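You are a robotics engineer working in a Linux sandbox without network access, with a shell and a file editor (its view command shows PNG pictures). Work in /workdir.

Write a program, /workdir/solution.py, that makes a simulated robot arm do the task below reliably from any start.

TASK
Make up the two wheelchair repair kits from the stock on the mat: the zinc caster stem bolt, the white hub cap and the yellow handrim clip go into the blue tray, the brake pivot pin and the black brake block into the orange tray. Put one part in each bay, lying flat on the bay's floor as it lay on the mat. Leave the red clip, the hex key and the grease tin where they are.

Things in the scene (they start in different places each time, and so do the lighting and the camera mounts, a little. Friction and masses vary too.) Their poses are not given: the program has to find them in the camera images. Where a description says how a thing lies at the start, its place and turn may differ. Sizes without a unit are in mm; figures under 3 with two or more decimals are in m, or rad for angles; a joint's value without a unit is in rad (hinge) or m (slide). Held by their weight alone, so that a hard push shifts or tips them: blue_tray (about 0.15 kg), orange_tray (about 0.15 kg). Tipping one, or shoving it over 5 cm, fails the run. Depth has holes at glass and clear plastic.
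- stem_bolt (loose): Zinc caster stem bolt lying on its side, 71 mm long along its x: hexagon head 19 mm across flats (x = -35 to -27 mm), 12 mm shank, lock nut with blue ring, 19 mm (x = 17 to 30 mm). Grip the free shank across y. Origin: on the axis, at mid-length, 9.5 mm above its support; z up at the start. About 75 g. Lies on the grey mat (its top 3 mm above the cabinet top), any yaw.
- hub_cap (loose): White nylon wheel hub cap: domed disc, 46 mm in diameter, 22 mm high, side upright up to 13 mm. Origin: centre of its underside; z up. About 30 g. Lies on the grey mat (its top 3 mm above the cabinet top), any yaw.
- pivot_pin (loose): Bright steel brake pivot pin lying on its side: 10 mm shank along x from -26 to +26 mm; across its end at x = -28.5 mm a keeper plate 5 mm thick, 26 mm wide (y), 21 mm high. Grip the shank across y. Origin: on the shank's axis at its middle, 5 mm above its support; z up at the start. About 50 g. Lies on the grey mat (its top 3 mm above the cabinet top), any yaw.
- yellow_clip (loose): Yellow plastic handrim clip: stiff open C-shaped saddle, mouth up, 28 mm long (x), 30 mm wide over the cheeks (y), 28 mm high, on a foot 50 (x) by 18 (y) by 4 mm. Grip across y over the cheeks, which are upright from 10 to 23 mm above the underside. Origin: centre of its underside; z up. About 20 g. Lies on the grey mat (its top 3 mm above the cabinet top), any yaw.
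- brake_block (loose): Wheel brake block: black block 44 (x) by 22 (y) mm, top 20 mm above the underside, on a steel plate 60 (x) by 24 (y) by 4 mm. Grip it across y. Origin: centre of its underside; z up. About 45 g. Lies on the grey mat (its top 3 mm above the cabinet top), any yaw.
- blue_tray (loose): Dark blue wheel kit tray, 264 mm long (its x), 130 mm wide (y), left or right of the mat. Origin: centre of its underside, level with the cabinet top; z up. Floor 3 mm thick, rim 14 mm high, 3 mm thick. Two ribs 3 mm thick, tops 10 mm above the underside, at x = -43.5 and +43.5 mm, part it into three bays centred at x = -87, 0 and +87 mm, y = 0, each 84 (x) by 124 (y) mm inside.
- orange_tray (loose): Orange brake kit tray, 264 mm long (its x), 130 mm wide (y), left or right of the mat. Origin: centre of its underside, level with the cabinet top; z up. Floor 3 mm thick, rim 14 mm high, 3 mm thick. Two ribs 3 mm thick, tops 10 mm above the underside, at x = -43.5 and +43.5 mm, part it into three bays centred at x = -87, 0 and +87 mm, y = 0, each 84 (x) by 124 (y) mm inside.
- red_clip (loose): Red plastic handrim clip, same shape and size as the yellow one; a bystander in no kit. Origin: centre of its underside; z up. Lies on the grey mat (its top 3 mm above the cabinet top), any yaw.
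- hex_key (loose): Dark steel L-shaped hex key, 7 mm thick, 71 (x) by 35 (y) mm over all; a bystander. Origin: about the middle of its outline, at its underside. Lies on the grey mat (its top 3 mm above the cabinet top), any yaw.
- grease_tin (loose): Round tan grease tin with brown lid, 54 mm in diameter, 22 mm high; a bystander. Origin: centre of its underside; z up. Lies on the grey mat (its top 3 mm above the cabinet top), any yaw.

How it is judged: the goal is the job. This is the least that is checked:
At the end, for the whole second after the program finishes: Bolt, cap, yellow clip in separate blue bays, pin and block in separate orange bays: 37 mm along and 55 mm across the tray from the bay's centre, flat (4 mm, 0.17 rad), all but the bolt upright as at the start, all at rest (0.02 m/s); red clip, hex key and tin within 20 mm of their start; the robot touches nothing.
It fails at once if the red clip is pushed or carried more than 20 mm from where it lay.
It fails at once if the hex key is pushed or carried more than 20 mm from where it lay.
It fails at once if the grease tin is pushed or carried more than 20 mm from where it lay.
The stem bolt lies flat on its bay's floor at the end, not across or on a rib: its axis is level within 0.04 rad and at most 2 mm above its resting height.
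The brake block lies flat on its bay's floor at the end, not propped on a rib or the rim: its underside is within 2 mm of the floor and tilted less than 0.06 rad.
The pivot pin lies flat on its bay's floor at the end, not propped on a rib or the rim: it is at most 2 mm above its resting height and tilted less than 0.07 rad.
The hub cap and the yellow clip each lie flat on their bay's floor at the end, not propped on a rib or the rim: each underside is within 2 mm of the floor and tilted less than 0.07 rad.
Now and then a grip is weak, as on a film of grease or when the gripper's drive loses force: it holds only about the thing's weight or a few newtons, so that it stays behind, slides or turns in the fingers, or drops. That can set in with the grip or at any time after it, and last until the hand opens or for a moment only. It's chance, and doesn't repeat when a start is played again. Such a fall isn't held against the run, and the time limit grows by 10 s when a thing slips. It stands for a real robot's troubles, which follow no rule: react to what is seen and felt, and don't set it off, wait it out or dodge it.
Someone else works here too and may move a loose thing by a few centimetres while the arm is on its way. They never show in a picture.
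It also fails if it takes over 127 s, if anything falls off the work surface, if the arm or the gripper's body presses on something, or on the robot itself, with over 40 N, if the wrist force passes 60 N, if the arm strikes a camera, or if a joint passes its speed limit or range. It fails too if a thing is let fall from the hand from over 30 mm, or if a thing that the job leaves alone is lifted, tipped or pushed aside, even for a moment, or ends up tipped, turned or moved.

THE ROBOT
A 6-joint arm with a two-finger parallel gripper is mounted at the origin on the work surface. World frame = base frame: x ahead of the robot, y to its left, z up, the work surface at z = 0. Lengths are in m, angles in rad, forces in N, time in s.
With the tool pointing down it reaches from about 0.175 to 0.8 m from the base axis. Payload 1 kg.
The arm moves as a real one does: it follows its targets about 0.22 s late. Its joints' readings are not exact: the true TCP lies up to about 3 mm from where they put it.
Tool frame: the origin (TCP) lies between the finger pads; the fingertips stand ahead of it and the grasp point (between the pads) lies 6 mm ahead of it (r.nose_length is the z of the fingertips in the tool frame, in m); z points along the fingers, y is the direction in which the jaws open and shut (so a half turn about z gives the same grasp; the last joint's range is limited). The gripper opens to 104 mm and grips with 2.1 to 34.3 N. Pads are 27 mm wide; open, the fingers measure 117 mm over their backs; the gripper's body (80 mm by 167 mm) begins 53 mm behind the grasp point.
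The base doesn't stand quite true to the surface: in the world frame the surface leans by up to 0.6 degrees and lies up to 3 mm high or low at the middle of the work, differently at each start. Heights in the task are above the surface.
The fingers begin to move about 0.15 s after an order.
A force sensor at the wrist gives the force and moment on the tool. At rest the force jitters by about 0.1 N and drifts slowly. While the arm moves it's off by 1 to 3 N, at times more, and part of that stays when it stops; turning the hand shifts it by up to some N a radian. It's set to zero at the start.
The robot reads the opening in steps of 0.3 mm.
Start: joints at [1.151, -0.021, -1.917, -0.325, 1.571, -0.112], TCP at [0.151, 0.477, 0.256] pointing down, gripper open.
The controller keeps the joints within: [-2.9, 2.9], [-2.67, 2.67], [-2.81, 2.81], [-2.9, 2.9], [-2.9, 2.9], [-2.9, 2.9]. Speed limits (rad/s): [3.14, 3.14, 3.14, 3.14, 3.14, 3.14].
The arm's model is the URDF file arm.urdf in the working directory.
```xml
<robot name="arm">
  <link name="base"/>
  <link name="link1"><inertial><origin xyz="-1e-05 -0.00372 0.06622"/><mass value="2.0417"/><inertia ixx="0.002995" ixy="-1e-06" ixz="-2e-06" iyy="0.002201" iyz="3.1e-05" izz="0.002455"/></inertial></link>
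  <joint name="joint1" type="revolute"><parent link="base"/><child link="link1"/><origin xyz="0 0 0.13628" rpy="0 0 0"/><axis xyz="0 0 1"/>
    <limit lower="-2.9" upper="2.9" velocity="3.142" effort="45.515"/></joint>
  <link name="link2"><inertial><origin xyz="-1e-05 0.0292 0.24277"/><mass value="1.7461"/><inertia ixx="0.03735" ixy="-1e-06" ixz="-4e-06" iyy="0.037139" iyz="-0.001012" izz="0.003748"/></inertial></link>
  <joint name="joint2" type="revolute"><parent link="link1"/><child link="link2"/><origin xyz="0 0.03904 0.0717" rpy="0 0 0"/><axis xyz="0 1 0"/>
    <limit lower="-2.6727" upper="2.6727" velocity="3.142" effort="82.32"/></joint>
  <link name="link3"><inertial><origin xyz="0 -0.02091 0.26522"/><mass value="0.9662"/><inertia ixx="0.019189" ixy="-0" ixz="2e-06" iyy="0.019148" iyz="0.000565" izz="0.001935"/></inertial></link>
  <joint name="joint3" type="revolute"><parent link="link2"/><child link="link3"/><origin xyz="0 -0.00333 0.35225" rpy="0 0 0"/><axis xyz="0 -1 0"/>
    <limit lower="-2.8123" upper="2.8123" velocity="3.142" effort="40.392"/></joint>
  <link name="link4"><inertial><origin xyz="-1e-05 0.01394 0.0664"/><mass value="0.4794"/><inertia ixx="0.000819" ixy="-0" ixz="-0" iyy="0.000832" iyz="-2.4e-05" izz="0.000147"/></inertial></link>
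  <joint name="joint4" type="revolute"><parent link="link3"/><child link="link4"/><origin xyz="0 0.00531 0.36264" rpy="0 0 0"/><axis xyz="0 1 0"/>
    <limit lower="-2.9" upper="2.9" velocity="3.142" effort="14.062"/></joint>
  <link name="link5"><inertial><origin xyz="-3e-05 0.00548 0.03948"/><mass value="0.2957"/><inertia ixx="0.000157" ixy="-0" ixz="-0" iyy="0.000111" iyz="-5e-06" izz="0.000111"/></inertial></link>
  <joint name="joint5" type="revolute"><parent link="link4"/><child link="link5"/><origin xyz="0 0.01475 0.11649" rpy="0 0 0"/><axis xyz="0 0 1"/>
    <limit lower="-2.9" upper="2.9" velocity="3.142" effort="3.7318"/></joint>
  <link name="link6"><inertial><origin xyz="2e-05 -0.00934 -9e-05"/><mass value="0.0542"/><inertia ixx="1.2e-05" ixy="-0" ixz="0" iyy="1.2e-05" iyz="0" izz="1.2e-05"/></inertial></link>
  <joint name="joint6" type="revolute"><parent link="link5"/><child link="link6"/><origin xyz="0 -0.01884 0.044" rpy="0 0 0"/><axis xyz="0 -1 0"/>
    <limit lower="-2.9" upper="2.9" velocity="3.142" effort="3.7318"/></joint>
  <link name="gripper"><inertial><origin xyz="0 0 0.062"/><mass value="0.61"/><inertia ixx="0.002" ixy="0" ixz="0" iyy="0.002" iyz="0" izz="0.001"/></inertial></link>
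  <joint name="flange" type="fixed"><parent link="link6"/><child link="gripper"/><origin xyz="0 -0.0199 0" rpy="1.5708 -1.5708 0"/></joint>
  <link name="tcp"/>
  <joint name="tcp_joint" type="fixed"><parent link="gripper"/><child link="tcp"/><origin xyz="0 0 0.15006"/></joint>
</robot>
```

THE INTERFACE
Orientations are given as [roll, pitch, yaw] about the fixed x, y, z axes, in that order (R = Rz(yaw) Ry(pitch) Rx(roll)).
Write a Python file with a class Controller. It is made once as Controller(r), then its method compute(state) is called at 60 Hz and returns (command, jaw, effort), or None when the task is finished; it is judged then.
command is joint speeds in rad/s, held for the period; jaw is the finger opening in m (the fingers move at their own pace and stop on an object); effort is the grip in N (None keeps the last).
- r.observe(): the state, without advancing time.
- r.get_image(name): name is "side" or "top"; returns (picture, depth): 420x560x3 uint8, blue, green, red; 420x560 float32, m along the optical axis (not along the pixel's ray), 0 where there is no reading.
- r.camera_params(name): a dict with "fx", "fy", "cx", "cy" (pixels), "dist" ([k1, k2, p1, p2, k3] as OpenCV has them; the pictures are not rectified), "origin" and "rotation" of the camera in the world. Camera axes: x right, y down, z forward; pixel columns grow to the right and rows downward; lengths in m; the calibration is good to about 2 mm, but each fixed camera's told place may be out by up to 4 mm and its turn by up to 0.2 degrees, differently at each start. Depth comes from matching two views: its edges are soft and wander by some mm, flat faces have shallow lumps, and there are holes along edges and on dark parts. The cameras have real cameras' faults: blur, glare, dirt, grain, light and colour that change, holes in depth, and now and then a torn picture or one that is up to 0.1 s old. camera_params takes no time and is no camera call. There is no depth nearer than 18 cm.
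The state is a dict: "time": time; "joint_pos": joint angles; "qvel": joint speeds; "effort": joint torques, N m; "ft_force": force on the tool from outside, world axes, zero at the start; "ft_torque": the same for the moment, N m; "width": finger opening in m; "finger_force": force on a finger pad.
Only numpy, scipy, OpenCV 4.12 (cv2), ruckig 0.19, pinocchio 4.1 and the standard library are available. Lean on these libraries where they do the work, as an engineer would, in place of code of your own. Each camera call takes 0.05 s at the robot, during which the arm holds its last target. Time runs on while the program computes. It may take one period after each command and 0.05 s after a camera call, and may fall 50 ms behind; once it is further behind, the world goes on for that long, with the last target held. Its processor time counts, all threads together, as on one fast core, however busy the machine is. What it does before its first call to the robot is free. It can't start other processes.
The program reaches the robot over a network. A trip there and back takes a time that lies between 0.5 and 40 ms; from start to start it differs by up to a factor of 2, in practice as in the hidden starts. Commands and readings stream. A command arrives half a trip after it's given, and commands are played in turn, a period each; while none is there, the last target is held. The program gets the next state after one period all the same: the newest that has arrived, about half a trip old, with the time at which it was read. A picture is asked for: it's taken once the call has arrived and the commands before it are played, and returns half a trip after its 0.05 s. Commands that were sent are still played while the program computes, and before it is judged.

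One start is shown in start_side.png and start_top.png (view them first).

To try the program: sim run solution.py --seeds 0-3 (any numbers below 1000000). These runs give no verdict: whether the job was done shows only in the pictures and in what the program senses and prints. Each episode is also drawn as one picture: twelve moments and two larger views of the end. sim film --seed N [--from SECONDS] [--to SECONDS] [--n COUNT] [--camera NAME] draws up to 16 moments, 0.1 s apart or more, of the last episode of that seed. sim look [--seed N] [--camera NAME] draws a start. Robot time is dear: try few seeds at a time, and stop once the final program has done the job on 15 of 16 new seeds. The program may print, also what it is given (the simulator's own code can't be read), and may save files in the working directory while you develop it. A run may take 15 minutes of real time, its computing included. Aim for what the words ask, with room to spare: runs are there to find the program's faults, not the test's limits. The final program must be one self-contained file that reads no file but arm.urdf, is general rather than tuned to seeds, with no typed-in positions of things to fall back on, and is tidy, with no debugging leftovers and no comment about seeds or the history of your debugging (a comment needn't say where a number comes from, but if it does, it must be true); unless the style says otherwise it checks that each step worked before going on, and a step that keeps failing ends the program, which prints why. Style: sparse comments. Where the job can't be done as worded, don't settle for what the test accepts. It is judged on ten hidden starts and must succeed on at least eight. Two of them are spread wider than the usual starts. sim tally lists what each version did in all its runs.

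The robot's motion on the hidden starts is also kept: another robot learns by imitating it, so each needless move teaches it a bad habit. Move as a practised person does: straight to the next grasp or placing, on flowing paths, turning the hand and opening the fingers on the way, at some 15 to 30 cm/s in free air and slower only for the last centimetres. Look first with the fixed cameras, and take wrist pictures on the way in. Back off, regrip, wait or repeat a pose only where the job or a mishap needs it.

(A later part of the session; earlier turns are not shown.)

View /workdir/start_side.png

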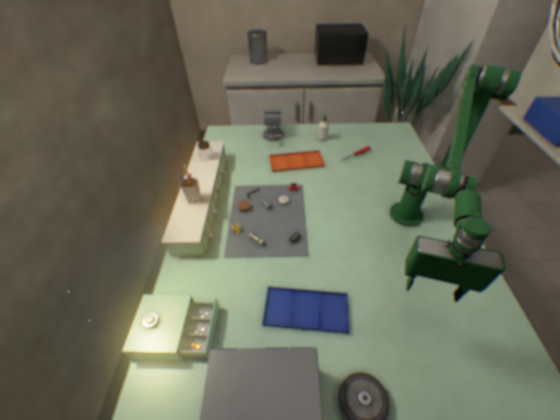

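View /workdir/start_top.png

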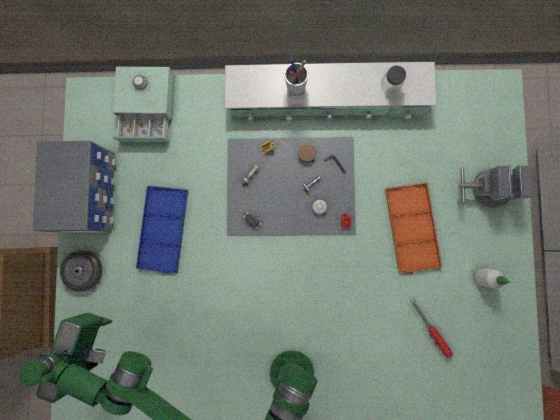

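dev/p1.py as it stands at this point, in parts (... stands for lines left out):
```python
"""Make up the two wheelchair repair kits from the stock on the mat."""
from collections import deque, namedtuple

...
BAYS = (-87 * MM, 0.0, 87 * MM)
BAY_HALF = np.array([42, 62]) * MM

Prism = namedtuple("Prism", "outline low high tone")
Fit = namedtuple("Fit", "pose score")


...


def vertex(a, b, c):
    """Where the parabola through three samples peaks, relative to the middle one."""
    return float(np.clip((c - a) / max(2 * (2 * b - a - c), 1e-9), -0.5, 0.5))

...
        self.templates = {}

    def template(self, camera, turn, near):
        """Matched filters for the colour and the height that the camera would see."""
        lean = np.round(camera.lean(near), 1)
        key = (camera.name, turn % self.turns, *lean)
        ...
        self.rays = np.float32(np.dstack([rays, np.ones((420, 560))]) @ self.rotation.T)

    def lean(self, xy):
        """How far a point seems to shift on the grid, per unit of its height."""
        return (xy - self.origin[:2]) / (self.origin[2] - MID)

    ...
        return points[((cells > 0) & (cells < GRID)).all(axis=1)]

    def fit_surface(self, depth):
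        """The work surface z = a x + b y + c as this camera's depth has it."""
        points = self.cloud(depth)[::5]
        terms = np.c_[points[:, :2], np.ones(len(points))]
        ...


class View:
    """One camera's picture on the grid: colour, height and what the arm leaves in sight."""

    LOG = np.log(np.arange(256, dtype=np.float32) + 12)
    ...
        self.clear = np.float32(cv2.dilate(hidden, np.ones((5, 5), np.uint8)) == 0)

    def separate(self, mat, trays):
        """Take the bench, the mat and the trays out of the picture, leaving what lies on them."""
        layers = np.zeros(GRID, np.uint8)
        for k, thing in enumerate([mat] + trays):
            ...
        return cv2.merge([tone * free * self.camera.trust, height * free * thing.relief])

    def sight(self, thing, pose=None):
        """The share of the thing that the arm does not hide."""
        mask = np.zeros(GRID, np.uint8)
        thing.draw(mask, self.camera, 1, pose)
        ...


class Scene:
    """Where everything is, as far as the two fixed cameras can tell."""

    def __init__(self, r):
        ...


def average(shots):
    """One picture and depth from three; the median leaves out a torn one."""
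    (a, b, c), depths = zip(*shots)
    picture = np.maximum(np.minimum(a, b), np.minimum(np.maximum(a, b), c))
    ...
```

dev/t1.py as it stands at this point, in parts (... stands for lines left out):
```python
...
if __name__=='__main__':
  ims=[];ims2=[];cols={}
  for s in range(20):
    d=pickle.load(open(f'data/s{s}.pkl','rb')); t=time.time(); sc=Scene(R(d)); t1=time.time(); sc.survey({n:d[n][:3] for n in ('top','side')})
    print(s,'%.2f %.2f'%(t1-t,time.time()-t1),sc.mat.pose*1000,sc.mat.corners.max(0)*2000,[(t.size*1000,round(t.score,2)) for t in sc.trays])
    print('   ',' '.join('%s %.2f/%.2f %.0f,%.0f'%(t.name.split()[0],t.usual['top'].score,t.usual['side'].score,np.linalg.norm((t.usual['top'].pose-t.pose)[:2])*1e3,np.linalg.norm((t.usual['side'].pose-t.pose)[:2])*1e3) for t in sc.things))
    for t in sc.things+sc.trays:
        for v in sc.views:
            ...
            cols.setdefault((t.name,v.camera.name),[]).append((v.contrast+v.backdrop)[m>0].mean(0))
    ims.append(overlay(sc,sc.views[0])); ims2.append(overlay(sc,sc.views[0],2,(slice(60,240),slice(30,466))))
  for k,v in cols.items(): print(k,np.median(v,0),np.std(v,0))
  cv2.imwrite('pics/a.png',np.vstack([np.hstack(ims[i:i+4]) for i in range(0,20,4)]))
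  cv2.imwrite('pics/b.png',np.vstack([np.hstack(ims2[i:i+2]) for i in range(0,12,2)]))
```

```bash
cd /workdir; cat > solution.py <<'E'
"""Make up the two wheelchair repair kits from the stock on the mat."""
import itertools
from collections import deque, namedtuple

import cv2
import numpy as np
import pinocchio as pin
import ruckig

cv2.setNumThreads(1)

MM = 0.001
DT = 1 / 60

# Pictures are rectified onto a grid that lies MID above the work surface.
CELL = 2.5 * MM
CORNER = np.array([0.15, -0.62])
GRID = (280, 496)
MID = 12 * MM
TALL = 45 * MM
# Log BGR to lightness, redness and blueness; hue counts more because shadows leave it alone.
OPPONENT = np.float32([[1 / 3, 1 / 3, 1 / 3], [0, -1.2, 1.2], [1.2, -0.6, -0.6]])

FLOOR = 3 * MM
BAYS = (-87 * MM, 0.0, 87 * MM)
BAY_HALF = np.array([42, 62]) * MM

PAD_HALF = 13.5 * MM
FINGER = 6.5 * MM
MAX_OPENING = 104 * MM
BODY_HALF = np.array([50, 84]) * MM
BODY_ABOVE_TIPS = 64 * MM
REACH = 0.8
WRIST_RANGE = 2.7

# Heights are those of the fingertips above the work surface.
CRUISE = 62 * MM
CARRY = 48 * MM
SPEED = 0.28
CREEP = 8 * MM
GRIP = 16.0
ROOM = 14 * MM
MAX_TRIES = 5

Prism = namedtuple("Prism", "outline low high tone")
Fit = namedtuple("Fit", "pose score")
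Plan = namedtuple("Plan", "cost room pose opening")


class GiveUp(Exception):
    pass


def turned(points, angle):
    c, s = np.cos(angle), np.sin(angle)
    return np.asarray(points) @ np.array([[c, s], [-s, c]])


def to_world(pose, points):
    return pose[:2] + turned(points, pose[2])


def to_local(pose, points):
    return turned(points - pose[:2], -pose[2])


def carried(pose, before, after):
    """Where a pose ends up when the frame that holds it goes from before to after."""
    return np.r_[to_world(after, to_local(before, pose[:2])), pose[2] + after[2] - before[2]]


def apart(a, b):
    return np.linalg.norm(a[:2] - b[:2])


def room_round(pose, half, points):
    """Distance from a rectangle to the nearest point, negative if that is inside."""
    beyond = abs(to_local(pose, points)) - half
    distance = np.linalg.norm(np.maximum(beyond, 0), axis=1) + np.minimum(beyond.max(axis=1), 0)
    return distance.min(initial=1.0)


def box(x0, x1, width, low, high, tone=1.0, y=0.0):
    y0, y1 = y - width / 2, y + width / 2
    return Prism(np.array([[x0, y0], [x1, y0], [x1, y1], [x0, y1]]) * MM, low * MM, high * MM, tone)


def disc(diameter, low, high):
    a = np.linspace(0, 2 * np.pi, 20, endpoint=False)
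    return Prism(np.c_[np.cos(a), np.sin(a)] * diameter / 2 * MM, low * MM, high * MM, 1.0)


def blur(image, sigma):
    return cv2.GaussianBlur(image, (0, 0), sigma)


def grown(mask, cells):
    return cv2.dilate(np.uint8(mask), np.ones((2 * cells + 1, 2 * cells + 1), np.uint8)) > 0


def halved(image):
    return cv2.resize(image, None, fx=0.5, fy=0.5, interpolation=cv2.INTER_AREA)


def summed(image):
    return cv2.transform(image, np.ones((1, 3)))


def fill(canvas, cells, value):
    cv2.fillConvexPoly(canvas, cv2.convexHull(np.int32(cells[:, ::-1] * 16)), value, shift=4)


def crop(image, centre, half):
    i, j = (centre[:2] - CORNER) / CELL
    return cv2.getRectSubPix(image, (2 * half + 1, 2 * half + 1), (j, i))


def vertex(a, b, c):
    """Where the parabola through three samples peaks, relative to the middle one."""
    return float(np.clip((c - a) / max(2 * (2 * b - a - c), 1e-9), -0.5, 0.5))


def average(shots):
    """One picture and depth from three; the median leaves out a torn one."""
    (a, b, c), depths = zip(*shots)
    picture = np.maximum(np.minimum(a, b), np.minimum(np.maximum(a, b), c))
    return picture, sum(depths) / np.maximum(sum(np.float32(d > 0) for d in depths), 1)


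class Thing:
    """A shape of prisms. Its colour is relative to the mat's; relief weighs its depth against that."""

    def __init__(self, name, prisms, colour, period=np.pi, relief=0.0, base=FLOOR, shiny=False):
        self.name, self.prisms = name, sorted(prisms, key=lambda p: p.high)
        self.colour, self.period = np.float32(colour), period
        self.relief, self.base, self.shiny = relief, base, shiny
        self.corners = np.vstack([p.outline for p in prisms])
        self.radius = np.linalg.norm(self.corners, axis=1).max()
        self.half = int((self.radius + 26 * MM) / CELL)
        self.turns = max(1, round(period * self.radius / (5 * MM)))
        self.pose = None
        self.usual = {}
        self.templates = {}

    def template(self, camera, turn, near):
        """Matched filters for the colour and the height that the camera would see."""
        lean = np.round(camera.lean(near), 1)
        key = (camera.name, turn % self.turns, *lean)
        if key not in self.templates:
            fine = np.zeros((4 * self.half + 2, 4 * self.half + 2, 2), np.float32)
            for p in self.prisms:
                outline = turned(p.outline, turn * self.period / self.turns)
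                low, high = ((outline + lean * (z + self.base - MID)) * 2 / CELL + 2 * self.half + 0.5
                             for z in (p.low, p.high))
                fill(fine, np.vstack([low, high]), (p.tone, (p.low + p.high) / 2))
                fill(fine, high, (p.tone, p.high))
            tone, height = cv2.split(halved(fine))
            filters = []
            for ideal, surround in ((blur(tone, camera.softness), 2.5), (blur(height, 1.5), 4.0)):
                kernel = ideal - blur(ideal, surround)
                filters.append(kernel / np.sum(kernel * ideal))
            self.templates[key] = cv2.merge(filters)
        return self.templates[key]

    def silhouette(self, camera, pose=None):
        pose = self.pose if pose is None else pose
        lean = camera.lean(pose)
        mask = np.zeros(GRID, np.uint8)
        for p in self.prisms:
            outline = to_world(pose, p.outline) - CORNER
            fill(mask, np.vstack([outline + lean * (z + self.base - MID) for z in (p.low, p.high)]) / CELL, 1)
        return mask

    def edge_points(self, above):
        edges = [np.linspace(a, b, int(np.linalg.norm(b - a) / (4 * MM)) + 2)
                 for p in self.prisms if p.high + self.base > above
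                 for a, b in zip(p.outline, np.roll(p.outline, 1, axis=0))]
        return to_world(self.pose, np.vstack(edges + [np.zeros((0, 2))]))


class Tray(Thing):
    def __init__(self, name, colour):
        rims = [box(-132, 132, 3, 0, 14, y=y) for y in (-63.5, 63.5)]
        ends = [box(x - 1.5, x + 1.5, 130, 0, 14) for x in (-130.5, 130.5)]
        ribs = [box(x - 1.5, x + 1.5, 124, 0, 10) for x in (-43.5, 43.5)]
        super().__init__(name, [box(-132, 132, 130, 0, 3)] + rims + ends + ribs, colour, base=0.0)

    def holds(self, thing):
        return (abs(to_local(self.pose, thing.pose[:2])) < self.corners.max(axis=0)).all()

    def bays_under(self, thing):
        x = to_local(self.pose, to_world(thing.pose, thing.corners))[:, 0]
        return [bay for bay in BAYS if self.holds(thing) and (abs(x - bay) < BAY_HALF[0]).any()]

    def seats(self, part):
        """Whether the part lies in one bay, clear of the ribs and the rim."""
        corners = to_local(self.pose, to_world(part.pose, part.corners))
        return any((abs(corners - [bay, 0]) < BAY_HALF - 2 * MM).all() for bay in BAYS)


class Part(Thing):
    """A kit part, gripped across its y at x = grip_x with the fingertips grip_z above its support."""

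    def __init__(self, name, prisms, colour, tray, width, grip_z, grip_x=0.0, **looks):
        super().__init__(name, prisms, colour, **looks)
        self.tray, self.width, self.grip_z, self.grip_x = tray, width * MM, grip_z * MM, grip_x * MM
        self.tries = 0


class Camera:
    def __init__(self, name, params, softness, trust):
        self.name, self.softness, self.trust = name, softness, trust
        self.origin = np.array(params["origin"], float)
        self.rotation = pin.rpy.rpyToMatrix(*params["rotation"])
        self.matrix = np.array([[params["fx"], 0, params["cx"]], [0, params["fy"], params["cy"]], [0, 0, 1]])
        self.dist = np.array(params["dist"], float)
        pixels = np.float32(np.dstack(np.meshgrid(np.arange(560), np.arange(420)))).reshape(-1, 1, 2)
        rays = cv2.undistortPoints(pixels, self.matrix, self.dist).reshape(420, 560, 2)
        self.rays = cv2.transform(rays, self.rotation)

    def lean(self, near):
        """How far a point seems to shift on the grid, per unit of its height."""
        return (near[:2] - self.origin[:2]) / (self.origin[2] - MID)

    def cloud(self, depth):
        depth = depth[::2, ::2]
        points = (self.rays[::2, ::2] * depth[..., None])[depth > 0] + self.origin
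        cells = (points[:, :2] - CORNER) / CELL
        return points[((cells > 0) & (cells < GRID)).all(axis=1)]

    def fit_surface(self, depth):
        """The work surface z = a x + b y + c as this camera's depth has it."""
        points = self.cloud(depth)
        terms = np.c_[points[:, :2], np.ones(len(points))]
        plane = np.zeros(3)
        for band in (25, 10, 5, 4):
            near = abs(terms @ plane - points[:, 2]) < band * MM
            plane = np.linalg.lstsq(terms[near], points[near, 2], rcond=None)[0]
        normal = np.r_[-plane[:2], 1]
        self.descent = cv2.transform(self.rays, normal[None])
        self.altitude = np.float32(self.origin @ normal - plane[2])
        return plane

    def rectify_onto(self, plane):
        grid_to_ground = np.array([[0, CELL, CORNER[0]], [CELL, 0, CORNER[1]], [0, 0, 1]])
        ground_to_ray = np.vstack([np.eye(2, 3), plane + [0, 0, MID]]) - np.outer(self.origin, [0, 0, 1])
        camera_to_grid = np.linalg.inv(self.rotation.T @ ground_to_ray @ grid_to_ground)
        self.maps = cv2.initUndistortRectifyMap(self.matrix, self.dist, camera_to_grid, np.eye(3),
                                                GRID[::-1], cv2.CV_32FC1)


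class View:
    """One camera's picture on the grid: colour, height and what the arm leaves in sight."""

    LOG = np.log(np.arange(256, dtype=np.float32) + 12)

    def __init__(self, camera, picture, depth):
        self.camera = camera
        picture = cv2.remap(picture, *camera.maps, cv2.INTER_LINEAR)
        self.colour = cv2.transform(cv2.LUT(picture, self.LOG), OPPONENT)
        read = np.float32(depth > 0)
        height = (camera.altitude + camera.descent * depth) * read
        height, read = (blur(cv2.remap(a, *camera.maps, cv2.INTER_LINEAR), 0.8) for a in (height, read))
        self.height = height / np.maximum(read, 0.05)
        tall = abs(self.height) > TALL
        tall |= (read < 0.5) & grown(tall, 8)
        tall[[0, -1]] = tall[:, [0, -1]] = True
        self.clear = ~grown(tall, 2)
        self.bench = np.median(self.colour[::8, ::8][self.clear[::8, ::8]], axis=0)
        self.contrast = None

    def sight(self, thing, pose=None):
        """The share of the thing that the arm does not hide."""
        return cv2.mean(self.clear.view(np.uint8), thing.silhouette(self.camera, pose))[0]

    def tray_tone(self, tray):
        """0.5 on the tray's colour, -0.5 on the bench's, 0 where hidden."""
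        share = cv2.transform(self.colour, tray.colour[None]) - self.bench @ tray.colour
        return (np.clip(2 * share / (tray.colour @ tray.colour) - 0.5, 0, 1) - 0.5) * self.clear

    def mat_edges(self, inside=None):
        """The mat's [[x0, x1], [y0, y1]]: the strongest steps from dull grey to the bench's pale green."""
        light, red, blue = cv2.split(blur(self.colour - self.bench, 1))
        plain = self.clear & ~grown((np.hypot(red, blue) > 0.5) | (self.height > 15 * MM), 1)
        if inside is None:
            inside = CORNER + CELL * np.array(cv2.minMaxLoc(cv2.blur((light - 4 * red) * plain, (100, 100)))[2][::-1])
        middle = np.int32((inside - CORNER) / CELL)
        edges = []
        for axis in (0, 1):
            steps = np.moveaxis(np.gradient(light - 2 * red, axis=axis) * plain, axis, 0)
            across = middle[1 - axis]
            profile = np.median(steps[:, max(across - 40, 0):across + 40], axis=1)
            for side in (-1, 1):
                cells = np.clip(middle[axis] + side * np.arange(30, 120), 1, len(profile) - 2)
                k = cells[np.argmax(side * profile[cells])]
                edges.append(CORNER[axis] + CELL * (k + vertex(*side * profile[k - 1:k + 2])))
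        edges = np.reshape(edges, (2, 2))
        return edges + np.array([self.camera.lean(corner) for corner in edges.T]).T * (MID - FLOOR)

    def separate(self, sheets):
        """Take the bench, the mat and the trays out of the picture, leaving what lies on them."""
        layers = np.zeros(GRID, np.uint8)
        for k, sheet in enumerate(sheets):
            layers[sheet.silhouette(self.camera) > 0] = k + 1
        flat = self.clear & (self.height < 10 * MM)
        colour, layer, flat = self.colour[2::4, 2::4], layers[2::4, 2::4], flat[2::4, 2::4]
        ground, tones = np.empty_like(self.colour), []
        for k in range(1 + len(sheets)):
            own = flat & (layer == k)
            tones.append(np.median(colour[own if own.any() else layer == k], axis=0))
            rest = colour - tones[k]
            field = np.zeros_like(rest)
            for spread in (0.2, 0.08, 0.05):
                weight = own / (1 + summed((rest - field) ** 2) / spread ** 2) ** 2
                field = blur(rest * weight[..., None], 2) / (blur(weight, 2) + 1e-3)[..., None]
            cv2.copyTo(cv2.resize(field + tones[k], GRID[::-1]), np.uint8(layers == k), ground)
        self.contrast = self.colour - blur(ground, self.camera.softness)
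        self.backdrop = np.float32(tones - tones[1])[layers]
        seams = np.float32(cv2.morphologyEx(layers, cv2.MORPH_GRADIENT, np.ones((3, 3), np.uint8)) > 0)
        self.sure = 1 - np.minimum(1.8 * blur(seams, 1.5 * self.camera.softness), 0.95)

    def evidence(self, thing, taken, centre, half):
        """Colour and height evidence for the thing in a window of the grid."""
        free = crop(np.float32(self.clear & ~taken), centre, half)
        seen, wanted = crop(self.contrast, centre, half), thing.colour - crop(self.backdrop, centre, half)
        dot, seen2, wanted2 = summed(seen * wanted), summed(seen ** 2), summed(wanted ** 2)
        share = dot / (wanted2 + 0.01) * dot ** 2 / (seen2 * wanted2 + 1e-6)
        if thing.shiny:
            # Bright steel can come out lighter or darker than the mat, but it always has fine detail.
            light = seen[..., 0]
            detail = blur(abs(light - blur(light, 2 * self.camera.softness)), 1) / 0.05
            share = (np.minimum(detail, 1.5) + np.clip(share if self.camera.name == "top" else abs(share), -1, 1.5)) / 2
        tone = np.clip(share, -0.6, 1.1) * crop(self.sure, centre, half)
        height = np.clip(crop(self.height, centre, half) - FLOOR, -8 * MM, thing.prisms[-1].high + 5 * MM)
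        return cv2.merge([tone * free * self.camera.trust, height * free * thing.relief])


class Scene:
    """Where everything is, as far as the two fixed cameras can tell."""

    def __init__(self, r):
        self.cameras = {"top": Camera("top", r.camera_params("top"), softness=0.7, trust=1.0),
                        "side": Camera("side", r.camera_params("side"), softness=1.3, trust=0.5)}
        blue, orange = Tray("blue tray", (0, 0, 0.7)), Tray("orange tray", (0, 0.7, -0.6))
        clip = [box(-25, 25, 18, 0, 4), box(-14, 14, 22, 4, 10),
                box(-14, 14, 6, 8, 28, y=-12), box(-14, 14, 6, 8, 28, y=12)]
        cap = Part("hub cap", [disc(46, 0, 14), disc(38, 14, 19), disc(24, 19, 22)], (0.4, 0.05, -0.08),
                   blue, width=46, grip_z=4, period=0.0, relief=0.5)
        yellow = Part("yellow clip", clip, (0, 0.15, -0.8), blue, width=30, grip_z=6, relief=0.2)
        block = Part("brake block", [box(-30, 30, 24, 0, 4, tone=0.4), box(-22, 22, 22, 4, 20)], (-0.4, 0, 0),
                     orange, width=22, grip_z=6.5, relief=0.7)
        bolt = Part("stem bolt", [box(-35, -27, 21, 0, 18), box(-27, 17, 11, 4, 15), box(17, 27, 21, 0, 18),
                                  box(27, 30, 18, 1, 17, tone=0), box(30, 36, 11, 4, 15, tone=0)], (0.3, 0.06, -0.18),
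                    blue, width=12, grip_z=3.5, grip_x=-5, period=2 * np.pi, relief=0.3)
        pivot = Part("pivot pin", [box(-26, 26, 9, 1, 9), box(-31, -26, 26, 0, 21)], (0.25, 0, 0),
                     orange, width=10, grip_z=1.5, grip_x=-3, period=2 * np.pi, relief=0.2, shiny=True)
        tin = Thing("grease tin", [disc(54, 0, 22)], (-0.2, 0.33, -0.46), period=0.0, relief=0.5)
        red = Thing("red clip", clip, (-0.5, 0.9, -0.5), relief=0.2)
        key = Thing("hex key", [box(-35.5, 35.5, 7, 0, 7, y=-14), box(28.5, 35.5, 35, 0, 7)], (-0.55, 0, 0),
                    period=2 * np.pi)
        self.trays = [blue, orange]
        self.parts = [pivot, block, bolt, cap, yellow]
        # The plainest to see come first, so that none is mistaken for a fainter one.
        self.things = [tin, cap, red, yellow, bolt, block, key, pivot]
        self.in_hand = None
        self.plane = np.zeros(3)

    def surface(self, near):
        return self.plane[:2] @ near[:2] + self.plane[2]

    def support(self, near):
        sheets = [self.mat] + self.trays
        return FLOOR * any((abs(to_local(s.pose, near[:2])) < s.corners.max(axis=0)).all() for s in sheets)

    def survey(self, shots):
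        stills = {camera: average(shots[name]) for name, camera in self.cameras.items()}
        top, side = stills
        # Depth tells the surface's lean well but its height only roughly, so that is drawn towards zero.
        self.plane = np.mean([camera.fit_surface(depth) for camera, (_, depth) in stills.items()], axis=0)
        self.plane[2] -= 0.65 * self.surface(CORNER + np.array(GRID) * CELL / 2)

        def rectified():
            for camera in stills:
                camera.rectify_onto(self.plane)
            return [View(camera, *still) for camera, still in stills.items()]

        # The cameras disagree by some mm; both are moved to a weighted mean of where they see the mat.
        views = rectified()
        edges = views[0].mat_edges()
        edges = views[0].mat_edges(edges.mean(axis=1))
        gap = views[1].mat_edges(edges.mean(axis=1)).mean(axis=1) - edges.mean(axis=1)
        gap *= abs(gap) < 15 * MM
        top.origin[:2] += gap * [0.5, 0.35]
        side.origin[:2] -= gap * [0.5, 0.65]
        length, width = np.ptp(edges, axis=1) / MM
        self.mat = Thing("mat", [box(-length / 2, length / 2, width, 0, 3)], (0, 0, 0), base=0.0)
        self.mat.pose = np.r_[edges.mean(axis=1) + gap * [0.5, 0.35], 0]

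        views = rectified()
        points = top.cloud(stills[top][1])
        self.fixtures = points[(points[:, 2] > BODY_ABOVE_TIPS - 6 * MM) & (points[:, 2] < 0.22)][:, :2]
        for tray in self.trays:
            tray.pose = self.find_tray(tray, views[0])
        for thing in self.things:
            thing.pose = self.search(thing, views, self.mat.pose, self.mat.corners.max()).pose
        for thing in self.things + self.trays:
            thing.pose, score = self.fit(thing, views, thing.pose, 10 * MM)
            if score < 0.35:
                raise GiveUp(f"the {thing.name} is not to be seen")
            thing.usual = {v.camera.name: self.fit(thing, [v], thing.pose, 5 * MM).score for v in views}

    def find_tray(self, tray, view):
        mask = cv2.morphologyEx(np.uint8(view.tray_tone(tray) > 0), cv2.MORPH_OPEN, np.ones((5, 5), np.uint8))
        patches = cv2.findContours(mask, cv2.RETR_EXTERNAL, cv2.CHAIN_APPROX_SIMPLE)[0]
        if not patches:
            raise GiveUp(f"the {tray.name} is not to be seen")
        corners = cv2.boxPoints(cv2.minAreaRect(max(patches, key=cv2.contourArea)))[:, ::-1] * CELL + CORNER
        long = max(np.diff(corners[:3], axis=0), key=np.linalg.norm)
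        return self.fit(tray, [view], np.r_[corners.mean(axis=0), np.arctan2(long[1], long[0])], 60 * MM).pose

    def windows(self, thing, views, centre, reach):
        half = thing.half + int(reach / CELL)
        for view in views:
            if thing in self.trays:
                tone = crop(view.tray_tone(thing), centre, half) * view.camera.trust
                yield view.camera, cv2.merge([tone, np.zeros_like(tone)])
                continue
            if view.contrast is None:
                view.separate([self.mat] + self.trays)
            taken = np.zeros(GRID, np.uint8)
            for other in self.others(thing):
                if apart(other.pose, centre) < 1.5 * half * CELL:
                    taken |= other.silhouette(view.camera)
            yield view.camera, view.evidence(thing, grown(taken, 2), centre, half)

    def others(self, thing):
        return [t for t in self.things if t not in (thing, self.in_hand) and t.pose is not None]

    def fit(self, thing, views, guess, reach):
        """The best pose within reach of the guess, climbing from the guess's yaw."""
        windows = list(self.windows(thing, views, guess, reach))
        maps = {}

        def peak(turn):
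            turn %= thing.turns
            if turn not in maps:
                maps[turn] = sum(cv2.matchTemplate(evidence, thing.template(camera, turn, guess), cv2.TM_CCORR)
                                 for camera, evidence in windows)
            return maps[turn].max()

        turn = round(guess[2] * thing.turns / thing.period) if thing.period else 0
        while max(peak(turn - 1), peak(turn + 1)) > peak(turn):
            turn = max(turn - 1, turn + 1, key=peak)
        best = maps[turn % thing.turns]
        i, j = np.unravel_index(best.argmax(), best.shape)
        scores = np.pad(best, 1, mode="reflect")
        cell = np.array([i + vertex(*scores[i:i + 3, j + 1]), j + vertex(*scores[i + 1, j:j + 3])])
        yaw = (turn + vertex(peak(turn - 1), peak(turn), peak(turn + 1))) * thing.period / thing.turns
        return Fit(np.r_[guess[:2] + (cell - len(best) // 2) * CELL, yaw], float(peak(turn)))

    def search(self, thing, views, centre, reach):
        """The best pose at any yaw: a pass at half the resolution, then fits to its best finds."""
        windows = [(camera, halved(evidence)) for camera, evidence in self.windows(thing, views, centre, reach)]
        finds = []
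        for turn in range(0, thing.turns, 3):
            scores = sum(cv2.matchTemplate(evidence, halved(thing.template(camera, turn, centre)), cv2.TM_CCORR)
                         for camera, evidence in windows)
            _, score, _, (j, i) = cv2.minMaxLoc(scores)
            place = centre[:2] + (2 * np.array([i, j]) - int(reach / CELL)) * CELL
            finds.append(Fit(np.r_[place, turn * thing.period / thing.turns], score))
        finds.sort(key=lambda find: -find.score)
        return max((self.fit(thing, views, find.pose, 12 * MM) for find in finds[:3]), key=lambda fit: fit.score)

    def in_place(self, thing, views):
        """Whether the thing lies where it is thought to; None if the arm hides it."""
        views = [v for v in views if v.sight(thing) > (0.55 if thing in self.trays else 0.85)]
        if not views:
            return None
        fit = self.fit(thing, views, thing.pose, 45 * MM)
        slack = 6 * MM if any(v.camera.name == "top" for v in views) else 10 * MM
        swing = abs(np.sin(fit.pose[2] - thing.pose[2])) * thing.radius
        return apart(fit.pose, thing.pose) < slack and swing < 1.5 * slack and self.convinces(thing, views, fit)

    def convinces(self, thing, views, fit):
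        return fit.score > 0.4 * sum(thing.usual[v.camera.name] * v.sight(thing, fit.pose) for v in views)

    def relocate(self, thing, views, centre, reach):
        """Find the thing anew; the top camera, whose view comes first, must see it there."""
        is_tray = thing in self.trays
        fit = (self.fit if is_tray else self.search)(thing, views, centre, reach)
        if views[0].sight(thing, fit.pose) < (0.55 if is_tray else 0.85) or not self.convinces(thing, views, fit):
            return False
        if is_tray:
            for part in filter(thing.holds, self.others(None)):
                part.pose = carried(part.pose, thing.pose, fit.pose)
        thing.pose = fit.pose
        return True

    def done(self, part):
        tray = part.tray
        shared = any(tray.bays_under(p) == tray.bays_under(part) for p in self.parts[:self.parts.index(part)])
        return tray.seats(part) and not shared

    def choose(self, part, options, tips):
        """The option (cost, pose, opening, gap to the part) that leaves the hand the most room."""
        near = options[0][1]
        things = [t for t in self.others(part) + self.trays if apart(t.pose, near) < t.radius + 0.25]
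        points = np.vstack([t.edge_points(tips - 2 * MM) for t in things] + [np.zeros((0, 2))])
        fixtures = self.fixtures[np.linalg.norm(self.fixtures - near[:2], axis=1) < 0.3]
        best = None
        for cost, pose, opening, gap in sorted(options, key=lambda option: option[0]):
            if best is not None and cost >= best.cost:
                break
            rooms = np.array([gap, room_round(pose, [PAD_HALF, opening / 2 + FINGER], points),
                              room_round(pose, BODY_HALF, fixtures), 2 * (REACH - np.linalg.norm(pose[:2]))])
            cost += np.sum((np.maximum(ROOM - rooms, 0) / (3 * MM)) ** 2)
            if best is None or cost < best.cost:
                best = Plan(cost, rooms.min(), pose, opening)
        return best

    def plan_grasp(self, part, hand_yaw):
        yaws = [part.pose[2]] if part.period else hand_yaw + np.arange(-6, 6) * np.pi / 12
        options = []
        for yaw, along, across, gap in itertools.product(
                yaws, np.array([0, -4, 4]) * MM, np.array([0, -4, 4, -10, 10, -20, 20]) * MM,
                np.array([15, 11, 8, 5]) * MM):
            opening = part.width + 2 * (gap + abs(across))
            if opening <= MAX_OPENING:
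                place = part.pose[:2] + turned([part.grip_x + along, across], yaw)
                cost = abs(along) / (3 * MM) + abs(across) / (4 * MM) + abs(np.sin(yaw - hand_yaw))
                options.append((cost + max(ROOM - gap, 0) * 1e-3, np.r_[place, yaw], opening, gap))
        return self.choose(part, options, self.support(part.pose) + part.grip_z)

    def plan_place(self, part, hand):
        tray = part.tray
        taken = {bay for other in self.others(part) for bay in tray.bays_under(other)}
        yaws = tray.pose[2] + (np.array([np.pi / 2]) if part.period else np.arange(12) * np.pi / 12)
        options = []
        for bay, yaw, shift in itertools.product(BAYS, yaws, np.array([0, -12, 12]) * MM):
            pose = np.r_[to_world(tray.pose, [bay, shift]), yaw]
            cost = 10 * apart(pose, hand) + abs(np.sin(yaw - hand[2])) + abs(shift) / (6 * MM)
            options.append((cost + 1000 * (bay in taken), pose, part.width + 14 * MM, ROOM))
        return self.choose(part, options, FLOOR + part.grip_z)


class Axes:
    """Jerk-limited motion of a few coordinates that can be aimed anew at any time."""

    def __init__(self, at):
        n = len(at)
        self.generator, self.input, self.output = ruckig.Ruckig(n, DT), ruckig.InputParameter(n), ruckig.OutputParameter(n)
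        self.input.synchronization = ruckig.Synchronization.Phase
        self.hold(at)

    def hold(self, at):
        self.at, self.left, self.moving = np.array(at, float), 0.0, False
        self.input.current_position = list(at)
        self.input.current_velocity = self.input.current_acceleration = [0.0] * len(at)

    def aim(self, goal, speed, acceleration, end_speed=0.0, duration=None):
        self.input.target_position = list(goal)
        self.input.target_velocity = [end_speed] * len(goal)
        self.input.max_velocity = list(speed)
        self.input.max_acceleration = list(acceleration)
        self.input.max_jerk = [7 * a for a in acceleration]
        self.input.minimum_duration = duration
        self.left, self.moving = np.inf, True

    def step(self):
        if self.moving:
            self.generator.update(self.input, self.output)
            self.output.pass_to_input(self.input)
            self.at = np.array(self.output.new_position)
            self.left = self.output.trajectory.duration - self.output.time


class Arm:
    """Steers the fingertips, pointing down: x, y and yaw in level, the height over the surface in rise."""

    def __init__(self, r, surface):
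        self.model = pin.buildModelFromUrdf("arm.urdf")
        self.data = self.model.createData()
        self.tcp = self.model.getFrameId("tcp")
        self.nose, self.surface = r.nose_length, surface
        self.state = r.observe()
        self.q = np.array(self.state["joint_pos"])
        self.jaw = self.state["width"]
        self.level, self.rise = Axes(self.pose()), Axes([0.0])
        self.forces = deque(maxlen=20)
        self.take_up_surface()

    def frame(self, q):
        pin.framesForwardKinematics(self.model, self.data, q)
        return self.data.oMf[self.tcp]

    def pose(self):
        q = np.array(self.state["joint_pos"])
        return np.r_[self.frame(q).translation[:2], q[0] - q[5]]

    def take_up_surface(self):
        self.reached = self.frame(self.q).translation[2] - self.nose - self.surface(self.level.at)
        self.rise.hold([self.reached])
        self.sent = deque([self.reached] * 8, maxlen=8)

    @property
    def height(self):
        return self.rise.at[0]

    def push(self):
        """The upward force on the hand, beyond what it was a moment ago."""
        return self.forces[-1] - np.median(self.forces)

    def nearest_yaw(self, pose):
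        """The pose with the half turn that the wrist reaches soonest, keeping off its stops."""
        bearing = np.arctan2(pose[1], pose[0])
        yaws = pose[2] + np.pi * (round((bearing - pose[2]) / np.pi) + np.arange(-1, 2))
        yaws = yaws[abs(bearing - yaws) < WRIST_RANGE]
        return np.r_[pose[:2], min(yaws, key=lambda yaw: abs(yaw - self.level.at[2]) + 0.15 * abs(bearing - yaw))]

    def head_for(self, pose):
        way = abs(pose[:2] - self.level.at[:2])
        share = way.max() / np.linalg.norm(way) if way.max() > MM else 1.0
        self.level.aim(pose, [SPEED * share] * 2 + [1.6], [0.65 * share] * 2 + [4.0])

    def brake(self):
        velocity = np.array(self.level.input.current_velocity)
        self.head_for(self.level.at + 0.3 * velocity)

    def step(self):
        self.level.step()
        self.rise.step()
        x, y, yaw = self.level.at
        place = np.array([x, y, self.surface(self.level.at) + self.height + self.nose])
        rotation = pin.rpy.rpyToMatrix(np.pi, 0, yaw)
        q = self.q.copy()
        for _ in range(2):
            frame = self.frame(q)
            error = np.r_[place - frame.translation, pin.log3(rotation @ frame.rotation.T)]
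            jacobian = pin.computeFrameJacobian(self.model, self.data, q, self.tcp, pin.LOCAL_WORLD_ALIGNED)
            q += np.linalg.solve(jacobian, error)
        speeds = (q - self.q) / DT
        speeds /= max(1.0, abs(speeds).max() / 2.6)
        self.q += speeds * DT
        # The arm follows after seven periods, with a time constant of 0.12 s.
        self.sent.append(self.height)
        self.reached += (self.sent[0] - self.reached) * (1 - np.exp(-DT / 0.12))
        self.forces.append(self.state["ft_force"][2])
        return speeds, self.jaw, GRIP


class Controller:
    def __init__(self, r):
        self.r = r
        self.scene = Scene(r)
        self.arm = Arm(r, self.scene.surface)
        self.felt = None
        self.unchecked = []
        self.script = self.job()

    def compute(self, state):
        self.arm.state = state
        try:
            next(self.script)
        except StopIteration:
            return None
        return self.arm.step()

    def job(self):
        try:
            shots = [{name: self.r.get_image(name) for name in self.scene.cameras} for _ in range(3)]
            self.scene.survey({name: [shot[name] for shot in shots] for name in self.scene.cameras})
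            self.arm.take_up_surface()
            while self.pending():
                while self.pending():
                    yield from self.transfer(self.next_part())
                yield from self.inspect()
            print("Both kits are made up.")
        except GiveUp as reason:
            print(f"Stopped: {reason}.")
            self.arm.brake()
            yield from self.wait(0.6)

    def pending(self):
        return [part for part in self.scene.parts if not self.scene.done(part)]

    def next_part(self):
        """The first part in the list that is not hemmed in, else the one with the most room."""
        rooms = {}
        for part in self.pending():
            rooms[part] = self.scene.plan_grasp(part, self.arm.level.at[2]).room
            if rooms[part] > 9 * MM:
                break
        return max(rooms, key=rooms.get)

    def transfer(self, part):
        part.tries += 1
        if part.tries > MAX_TRIES:
            raise GiveUp(f"the {part.name} is not in its bay after {MAX_TRIES} tries")
        if (yield from self.pick(part)) and (yield from self.place(part)):
            self.unchecked.append(part)

    def look(self, *names):
        return [View(self.scene.cameras[name], *self.r.get_image(name)) for name in names]

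    def wait(self, seconds):
        for _ in range(round(seconds / DT)):
            yield

    def rise_to(self, height, duration=None):
        self.arm.rise.aim([height], [0.2], [0.9], duration=duration)

    def travel(self, pose, height, opening=None, lead=0.5):
        """Lift and swing over to the pose, until it is lead seconds away."""
        arm = self.arm
        start = arm.height
        self.rise_to(height)
        while arm.height < min(start + 9 * MM, 30 * MM):
            yield
        arm.head_for(arm.nearest_yaw(pose))
        yield
        if start > height + 20 * MM:
            self.rise_to(height, duration=max(arm.level.left - lead / 2, 0))
        while arm.level.left > lead or not -6 * MM < arm.height - height < 15 * MM:
            if opening is not None and arm.reached > 30 * MM:
                arm.jaw = opening
            yield
        if opening is not None:
            arm.jaw = opening

    def lower(self, height, doubt):
        """Go down to the height, or creep through height +- doubt; the height of a contact, if one is felt."""
        arm = self.arm
        arm.rise.aim([height + doubt], [0.13], [0.5], end_speed=-CREEP if doubt else 0.0)
        while arm.reached > height - doubt if doubt else arm.rise.left > 0.1:
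            yield
            if arm.push() > (3.5 if arm.rise.left < 0 else 6.0) and arm.reached < 36 * MM:
                arm.rise.hold([arm.reached + 0.5 * MM])
                return arm.reached
        if doubt:
            arm.rise.hold([arm.reached])
        return None

    def stand_back(self, spot, distance=0.2):
        """Draw the hand towards the base until the top camera sees the spot."""
        radius = np.linalg.norm(spot[:2])
        pose = np.r_[spot[:2] * max(radius - distance, 0.24) / radius, self.arm.level.at[2]]
        yield from self.travel(pose, CRUISE + 20 * MM, lead=-0.1)

    def confirm(self, things):
        """Look on the way in. False if something is not where it was; it has then been found again."""
        scene = self.scene
        views = self.look("top")
        verdicts = {thing: scene.in_place(thing, views) for thing in things}
        if verdicts[things[0]] is None or False in verdicts.values():
            views += self.look("side")
            verdicts = {thing: verdict or scene.in_place(thing, views) for thing, verdict in verdicts.items()}
        moved = [thing for thing in things if verdicts[thing] is False]
        for thing in moved:
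            print(f"The {thing.name} has been moved.")
            yield from self.find(thing, views, thing.pose, 70 * MM)
        return not moved

    def find(self, thing, views, centre, reach):
        for distance in (0.2, 0.28):
            if self.scene.relocate(thing, views, centre, reach):
                return
            yield from self.stand_back(centre, distance)
            views = self.look("top", "side")
            reach += 50 * MM
        if not self.scene.relocate(thing, views, centre, reach):
            raise GiveUp(f"the {thing.name} cannot be found")

    def update(self, things):
        """Use a moment when the hand stands still to see whether these have stayed where they were."""
        views = self.look("top")
        for thing in things:
            verdict = self.scene.in_place(thing, views[:1])
            if verdict is False:
                if len(views) == 1:
                    views += self.look("side")
                verdict = self.scene.relocate(thing, views, thing.pose, 70 * MM)
            if verdict and thing in self.unchecked:
                self.unchecked.remove(thing)
            yield

    def pick(self, part):
        scene, arm = self.scene, self.arm
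        for _ in range(MAX_TRIES):
            plan = scene.plan_grasp(part, arm.level.at[2])
            if plan.room < 2 * MM:
                raise GiveUp(f"there is no room to grip the {part.name}")
            yield from self.travel(plan.pose, CRUISE, plan.opening)
            neighbours = [t for t in scene.others(part) if apart(t.pose, part.pose) < 0.14]
            if (yield from self.confirm([part] + neighbours)):
                break
        else:
            raise GiveUp(f"the {part.name} does not stay in one place")

        # The cameras give the surface's height only to some mm, so the first grasp feels for it.
        support = scene.support(part.pose)
        if self.felt is None or part.tries > 1:
            contact = yield from self.lower(support + (self.felt or 0), 6 * MM if self.felt is None else 3 * MM)
            if contact is None or contact > support + 9 * MM:
                return (yield from self.missed(part))
            if self.felt is None:
                self.felt = contact - support
            arm.rise.aim([contact + part.grip_z], [0.1], [1.5])
        elif (yield from self.lower(support + self.felt + part.grip_z, 0)) is not None:
            return (yield from self.missed(part))

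        arm.jaw = 0.0
        start = arm.state["time"]
        yield
        yield from self.update([t for t in scene.trays + self.unchecked if t is not part])
        widths = deque(maxlen=4)
        while arm.state["time"] < start + 1.2:
            widths.append(arm.state["width"])
            if len(widths) == 4 and np.ptp(widths) < 0.5 * MM and arm.state["finger_force"] > 0.6 * GRIP:
                break
            yield
        if not -3 * MM < arm.state["width"] - part.width < (4 if part.tries == 1 else 12) * MM:
            arm.jaw = plan.opening
            yield from self.wait(0.3)
            return (yield from self.missed(part))
        # The fingers have centred and squared the part.
        hand = arm.level.at
        squared = hand[2] + np.pi * round((part.pose[2] - hand[2]) / np.pi)
        part.pose = np.r_[to_world(hand, to_local(hand, part.pose[:2]) * [1, 0]), squared]
        scene.in_hand = part
        return True

    def missed(self, part):
        print(f"The {part.name} was not where the fingers met it.")
        yield from self.stand_back(part.pose)
        yield from self.find(part, self.look("top", "side"), part.pose, 70 * MM)
        return False

    def place(self, part):
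        scene, arm = self.scene, self.arm
        gripped_at = arm.level.at
        for _ in self.deliver(part):
            if arm.state["width"] < 3 * MM:
                yield from self.dropped(part)
                return False
            yield
        arm.jaw = arm.state["width"] + 14 * MM
        part.pose = carried(part.pose, gripped_at, arm.level.at)
        scene.in_hand = None
        start = arm.state["time"]
        yield
        yield from self.update([t for t in scene.others(part) if not any(tray.holds(t) for tray in scene.trays)])
        while arm.state["width"] < arm.jaw - 9 * MM:
            if arm.state["time"] > start + 1.5:
                raise GiveUp(f"the fingers do not let go of the {part.name}")
            yield
        return True

    def deliver(self, part):
        scene, arm = self.scene, self.arm
        start = arm.level.at
        for _ in range(MAX_TRIES):
            plan = scene.plan_place(part, start)
            yield from self.travel(plan.pose, CARRY + part.grip_z)
            if (yield from self.confirm([part.tray])):
                break
        yield from self.lower(FLOOR + self.felt + part.grip_z, 3 * MM)

    def dropped(self, part):
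        print(f"The {part.name} slipped from the fingers.")
        scene, arm = self.scene, self.arm
        spot = arm.pose()
        scene.in_hand = None
        arm.brake()
        self.rise_to(CRUISE + 20 * MM)
        yield from self.wait(0.7)
        views = self.look("top", "side")
        if not scene.in_place(part, views):
            yield from self.find(part, views, spot, 90 * MM)

    def inspect(self):
        """Withdraw and see that every part lies in its bay."""
        scene = self.scene
        yield from self.stand_back(self.arm.level.at, 0.18)
        views = self.look("top", "side")
        for thing in scene.trays + scene.parts:
            if not scene.in_place(thing, views):
                yield from self.find(thing, views, thing.pose, 70 * MM)
                views = self.look("top", "side")
        self.unchecked.clear()
E
cat > dev/t1.py <<'E'
import sys,time,pickle,glob; sys.path.insert(0,'.')
from solution import *
np.set_printoptions(precision=2,suppress=True,linewidth=200)
class R:
    def __init__(s,d): s.d=d
    def camera_params(s,n): return s.d[n+'_p']
def overlay(sc,v,z=3,sl=(slice(100,240),slice(160,336))):
    im=np.clip(np.exp(cv2.transform(v.colour,np.linalg.inv(OPPONENT)))-12,0,255); im=np.clip(im*120/np.median(im[100:240,160:336]),0,255); im[~v.clear]*=.6; im=im.astype('u1')
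    im=cv2.resize(im,None,fx=z,fy=z,interpolation=cv2.INTER_CUBIC)
    for t in sc.things+sc.trays+[sc.mat]:
        if t.pose is None: continue
        for p in t.prisms[-2:] if t in sc.things and t.name!='stem bolt' else t.prisms:
            o=(to_world(t.pose,p.outline)+v.camera.lean(t.pose[:2])*(p.high+t.base-MID)-CORNER)/CELL
            cv2.polylines(im,[np.int32(((o[:,::-1]+.5)*z-.5)*16)],True,(0,255,0),1,cv2.LINE_AA,4)
    return im[sl[0].start*z:sl[0].stop*z,sl[1].start*z:sl[1].stop*z][::-1,::-1].copy()
if __name__=='__main__':
  ims=[];ims2=[]; a,b=map(int,sys.argv[1:3])
  for s in range(a,b):
    d=pickle.load(open(f'data/s{s}.pkl','rb')); t=time.time(); sc=Scene(R(d)); t1=time.time()
    try: sc.survey({n:d[n][:3] for n in ('top','side')})
    except GiveUp as e: print('GIVEUP',e)
    t2=time.time()
    vs=[View(sc.cameras[n],*d[n][3]) for n in ('top','side')]
    print(s,'%.2f %.2f'%(t1-t,t2-t1),sc.mat.pose*1000,sc.mat.corners.max(0)*2000,'not in place:',[(t.name,v.camera.name) for t in sc.things+sc.trays for v in vs if not sc.in_place(t,[v])])
    pv=sc.parts[0]; ghost=Thing('g',pv.prisms,pv.colour); ghost.pose=pv.pose; sc.things.append(ghost); f=sc.search(pv,vs,sc.mat.pose,.2); sc.things.pop()
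    print('   ',' '.join('%s %.2f/%.2f'%(t.name.split()[0],t.usual['top'],t.usual['side']) for t in sc.things+sc.trays),'false pin %.2f'%f.score, 'room',[round(sc.plan_grasp(p,0).room*1000) for p in sc.parts])
    ims.append(overlay(sc,vs[0])); ims2.append(overlay(sc,vs[0],2,(slice(60,240),slice(30,466))))
  cv2.imwrite('pics/a.png',np.vstack([np.hstack(ims[i:i+4]) for i in range(0,20,4)]))
  cv2.imwrite('pics/b.png',np.vstack([np.hstack(ims2[i:i+2]) for i in range(10,20,2)]))
E
OPENBLAS_NUM_THREADS=1 python3 dev/t1.py 0 20
```

```text
0 0.06 0.87 [573.8    2.31   0.  ] [310.55 400.45] not in place: []
    grease 1.08/0.87 hub 1.16/0.76 red 0.29/0.54 yellow 0.45/0.61 stem 0.92/0.59 brake 0.78/0.88 hex 0.86/0.26 pivot 0.84/0.29 blue 0.71/0.48 orange 0.95/0.37 false pin 0.56 room [15, 15, 15, 15, 15]
1 0.05 0.84 [571.56   6.12   0.  ] [309.52 399.  ] not in place: []
    grease 1.13/0.77 hub 1.31/0.81 red 0.86/0.53 yellow 0.86/0.61 stem 1.04/0.43 brake 1.18/0.93 hex 0.78/0.25 pivot 0.41/0.36 blue 0.94/0.31 orange 0.84/0.48 false pin 0.60 room [15, 15, 15, 15, 15]
2 0.05 0.69 [579.05   3.38   0.  ] [310.5  400.31] not in place: []
    grease 1.25/0.78 hub 1.32/0.80 red 0.86/0.48 yellow 0.87/0.48 stem 0.82/0.50 brake 1.32/0.81 hex 0.85/0.21 pivot 0.77/0.31 blue 0.88/0.47 orange 0.95/0.41 false pin 0.65 room [15, 15, 15, 15, 15]
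3 0.05 0.85 [572.81  -0.3    0.  ] [310.08 399.11] not in place: []
    grease 1.13/0.90 hub 1.15/0.73 red 0.74/0.58 yellow 0.77/0.55 stem 0.88/0.47 brake 1.27/0.85 hex 0.88/0.34 pivot 0.74/0.38 blue 0.91/0.37 orange 0.95/0.53 false pin 0.54 room [15, 11, 15, 15, 15]
4 0.05 0.87 [571.98   0.59   0.  ] [309.67 399.95] not in place: []
    grease 1.20/0.94 hub 1.22/0.62 red 0.90/0.44 yellow 0.84/0.64 stem 0.81/0.39 brake 1.22/1.01 hex 0.84/0.29 pivot 0.47/0.41 blue 0.90/0.43 orange 0.95/0.35 false pin 0.63 room [15, 15, 15, 15, 13]
5 0.05 0.83 [572.62   1.7    0.  ] [308.98 398.75] not in place: [('blue tray', 'side')]
    grease 1.16/0.78 hub 1.35/0.73 red 0.85/0.45 yellow 0.89/0.52 stem 1.05/0.47 brake 1.40/1.02 hex 0.90/0.31 pivot 0.28/0.50 blue 0.83/0.26 orange 0.83/0.44 false pin 0.69 room [15, 15, 15, 15, 15]
6 0.05 0.81 [572.93  -0.08   0.  ] [310.45 400.69] not in place: []
    grease 1.16/0.86 hub 1.29/0.80 red 0.93/0.52 yellow 0.88/0.58 stem 0.91/0.39 brake 1.28/0.93 hex 0.92/0.33 pivot 0.63/0.51 blue 0.93/0.43 orange 0.92/0.37 false pin 0.47 room [12, 15, 15, 13, 14]
7 0.04 0.78 [572.99   0.15   0.  ] [310.44 399.62] not in place: []
    grease 1.10/0.79 hub 0.99/0.72 red 0.93/0.48 yellow 0.86/0.45 stem 0.91/0.51 brake 1.33/0.93 hex 0.80/0.25 pivot 0.57/0.33 blue 0.90/0.30 orange 0.87/0.51 false pin 0.59 room [15, 15, 15, 15, 15]
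8 0.05 0.83 [572.76  -1.92   0.  ] [310.37 400.3 ] not in place: [('orange tray', 'side')]
    grease 1.20/0.75 hub 1.26/0.61 red 0.89/0.36 yellow 0.84/0.43 stem 0.94/0.29 brake 1.09/0.90 hex 0.98/0.20 pivot 0.84/0.35 blue 0.95/0.32 orange 0.92/0.29 false pin 0.48 room [15, 15, 15, 15, 15]
9 0.06 0.75 [576.38   4.64   0.  ] [309.23 398.86] not in place: []
    grease 1.13/0.74 hub 1.23/0.82 red 0.72/0.50 yellow 0.78/0.57 stem 0.84/0.44 brake 1.18/0.97 hex 0.69/0.31 pivot 0.69/0.33 blue 0.89/0.31 orange 0.72/0.47 false pin 0.58 room [15, 15, 15, 15, 15]
10 0.05 0.79 [572.98   1.93   0.  ] [310.49 400.15] not in place: []
    grease 1.25/0.82 hub 1.28/0.76 red 0.87/0.50 yellow 0.88/0.44 stem 0.97/0.42 brake 1.15/1.00 hex 0.66/0.26 pivot 0.85/0.49 blue 0.90/0.41 orange 0.95/0.38 false pin 0.65 room [15, 11, 15, 15, 15]
11 0.05 0.79 [572.37   1.18   0.  ] [307.89 398.04] not in place: [('orange tray', 'side')]
    grease 1.02/0.79 hub 1.13/0.65 red 0.56/0.53 yellow 0.69/0.45 stem 0.72/0.45 brake 1.03/0.99 hex 0.65/0.17 pivot 0.52/0.36 blue 0.68/0.36 orange 0.65/0.30 false pin 0.53 room [15, 15, 15, 15, 15]
12 0.05 0.79 [573.81   3.16   0.  ] [309.63 398.94] not in place: [('stem bolt', 'side'), ('blue tray', 'side')]
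    grease 1.20/0.71 hub 1.22/0.38 red 0.84/0.38 yellow 0.90/0.26 stem 0.87/0.24 brake 1.39/0.80 hex 0.82/0.22 pivot 0.91/0.40 blue 0.80/0.24 orange 0.90/0.45 false pin 0.69 room [15, 15, 15, 15, 15]
13 0.06 0.87 [573.05   1.61   0.  ] [311.18 400.69] not in place: []
    grease 1.04/0.85 hub 1.21/0.83 red 0.81/0.52 yellow 0.62/0.64 stem 0.78/0.45 brake 1.34/1.11 hex 0.82/0.27 pivot 0.58/0.46 blue 0.88/0.37 orange 0.53/0.53 false pin 0.73 room [13, 15, 15, 15, 15]
14 0.05 0.86 [572.02   3.54   0.  ] [310.26 400.37] not in place: [('blue tray', 'side')]
    grease 1.08/0.73 hub 0.99/0.56 red 0.89/0.49 yellow 0.75/0.39 stem 0.88/0.38 brake 1.10/0.99 hex 0.86/0.27 pivot 0.69/0.32 blue 0.82/0.27 orange 0.88/0.45 false pin 0.69 room [15, 15, 15, 15, 15]
15 0.05 0.81 [570.43   4.34   0.  ] [309.55 399.69] not in place: []
    grease 1.12/0.60 hub 1.09/0.44 red 0.85/0.40 yellow 0.79/0.24 stem 0.73/0.26 brake 1.39/0.87 hex 0.85/0.26 pivot 0.82/0.27 blue 0.90/0.40 orange 0.83/0.25 false pin 0.70 room [15, 15, 15, 15, 15]
16 0.05 0.81 [573.96  -3.18   0.  ] [310.21 400.28] not in place: [('stem bolt', 'side'), ('blue tray', 'side')]
    grease 1.14/0.62 hub 1.18/0.56 red 0.85/0.41 yellow 0.85/0.40 stem 0.77/0.22 brake 1.23/0.90 hex 0.73/0.28 pivot 0.88/0.47 blue 0.73/0.24 orange 0.95/0.44 false pin 0.57 room [15, 15, 15, 15, 15]
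17 0.05 0.87 [571.37   2.64   0.  ] [309.84 399.15] not in place: []
    grease 1.16/0.87 hub 1.34/0.75 red 0.82/0.41 yellow 0.91/0.48 stem 0.91/0.49 brake 1.36/1.04 hex 0.90/0.26 pivot 0.74/0.38 blue 0.86/0.45 orange 0.80/0.41 false pin 0.62 room [15, 15, 11, 15, 15]
18 0.06 0.82 [572.93   4.07   0.  ] [309.18 399.06] not in place: [('blue tray', 'side')]
    grease 1.10/0.75 hub 1.42/0.64 red 0.85/0.50 yellow 0.82/0.51 stem 0.88/0.43 brake 1.05/0.97 hex 0.95/0.22 pivot 0.49/0.33 blue 0.89/0.27 orange 0.85/0.44 false pin 0.62 room [15, 15, 15, 15, 15]
19 0.05 0.82 [576.46   3.11   0.  ] [309.74 398.92] not in place: [('blue tray', 'side')]
    grease 1.11/0.60 hub 1.28/0.62 red 0.84/0.38 yellow 0.89/0.35 stem 0.90/0.32 brake 1.21/0.80 hex 0.74/0.30 pivot 0.52/0.35 blue 0.58/0.21 orange 0.92/0.49 false pin 0.72 room [15, 15, 15, 15, 15]
```

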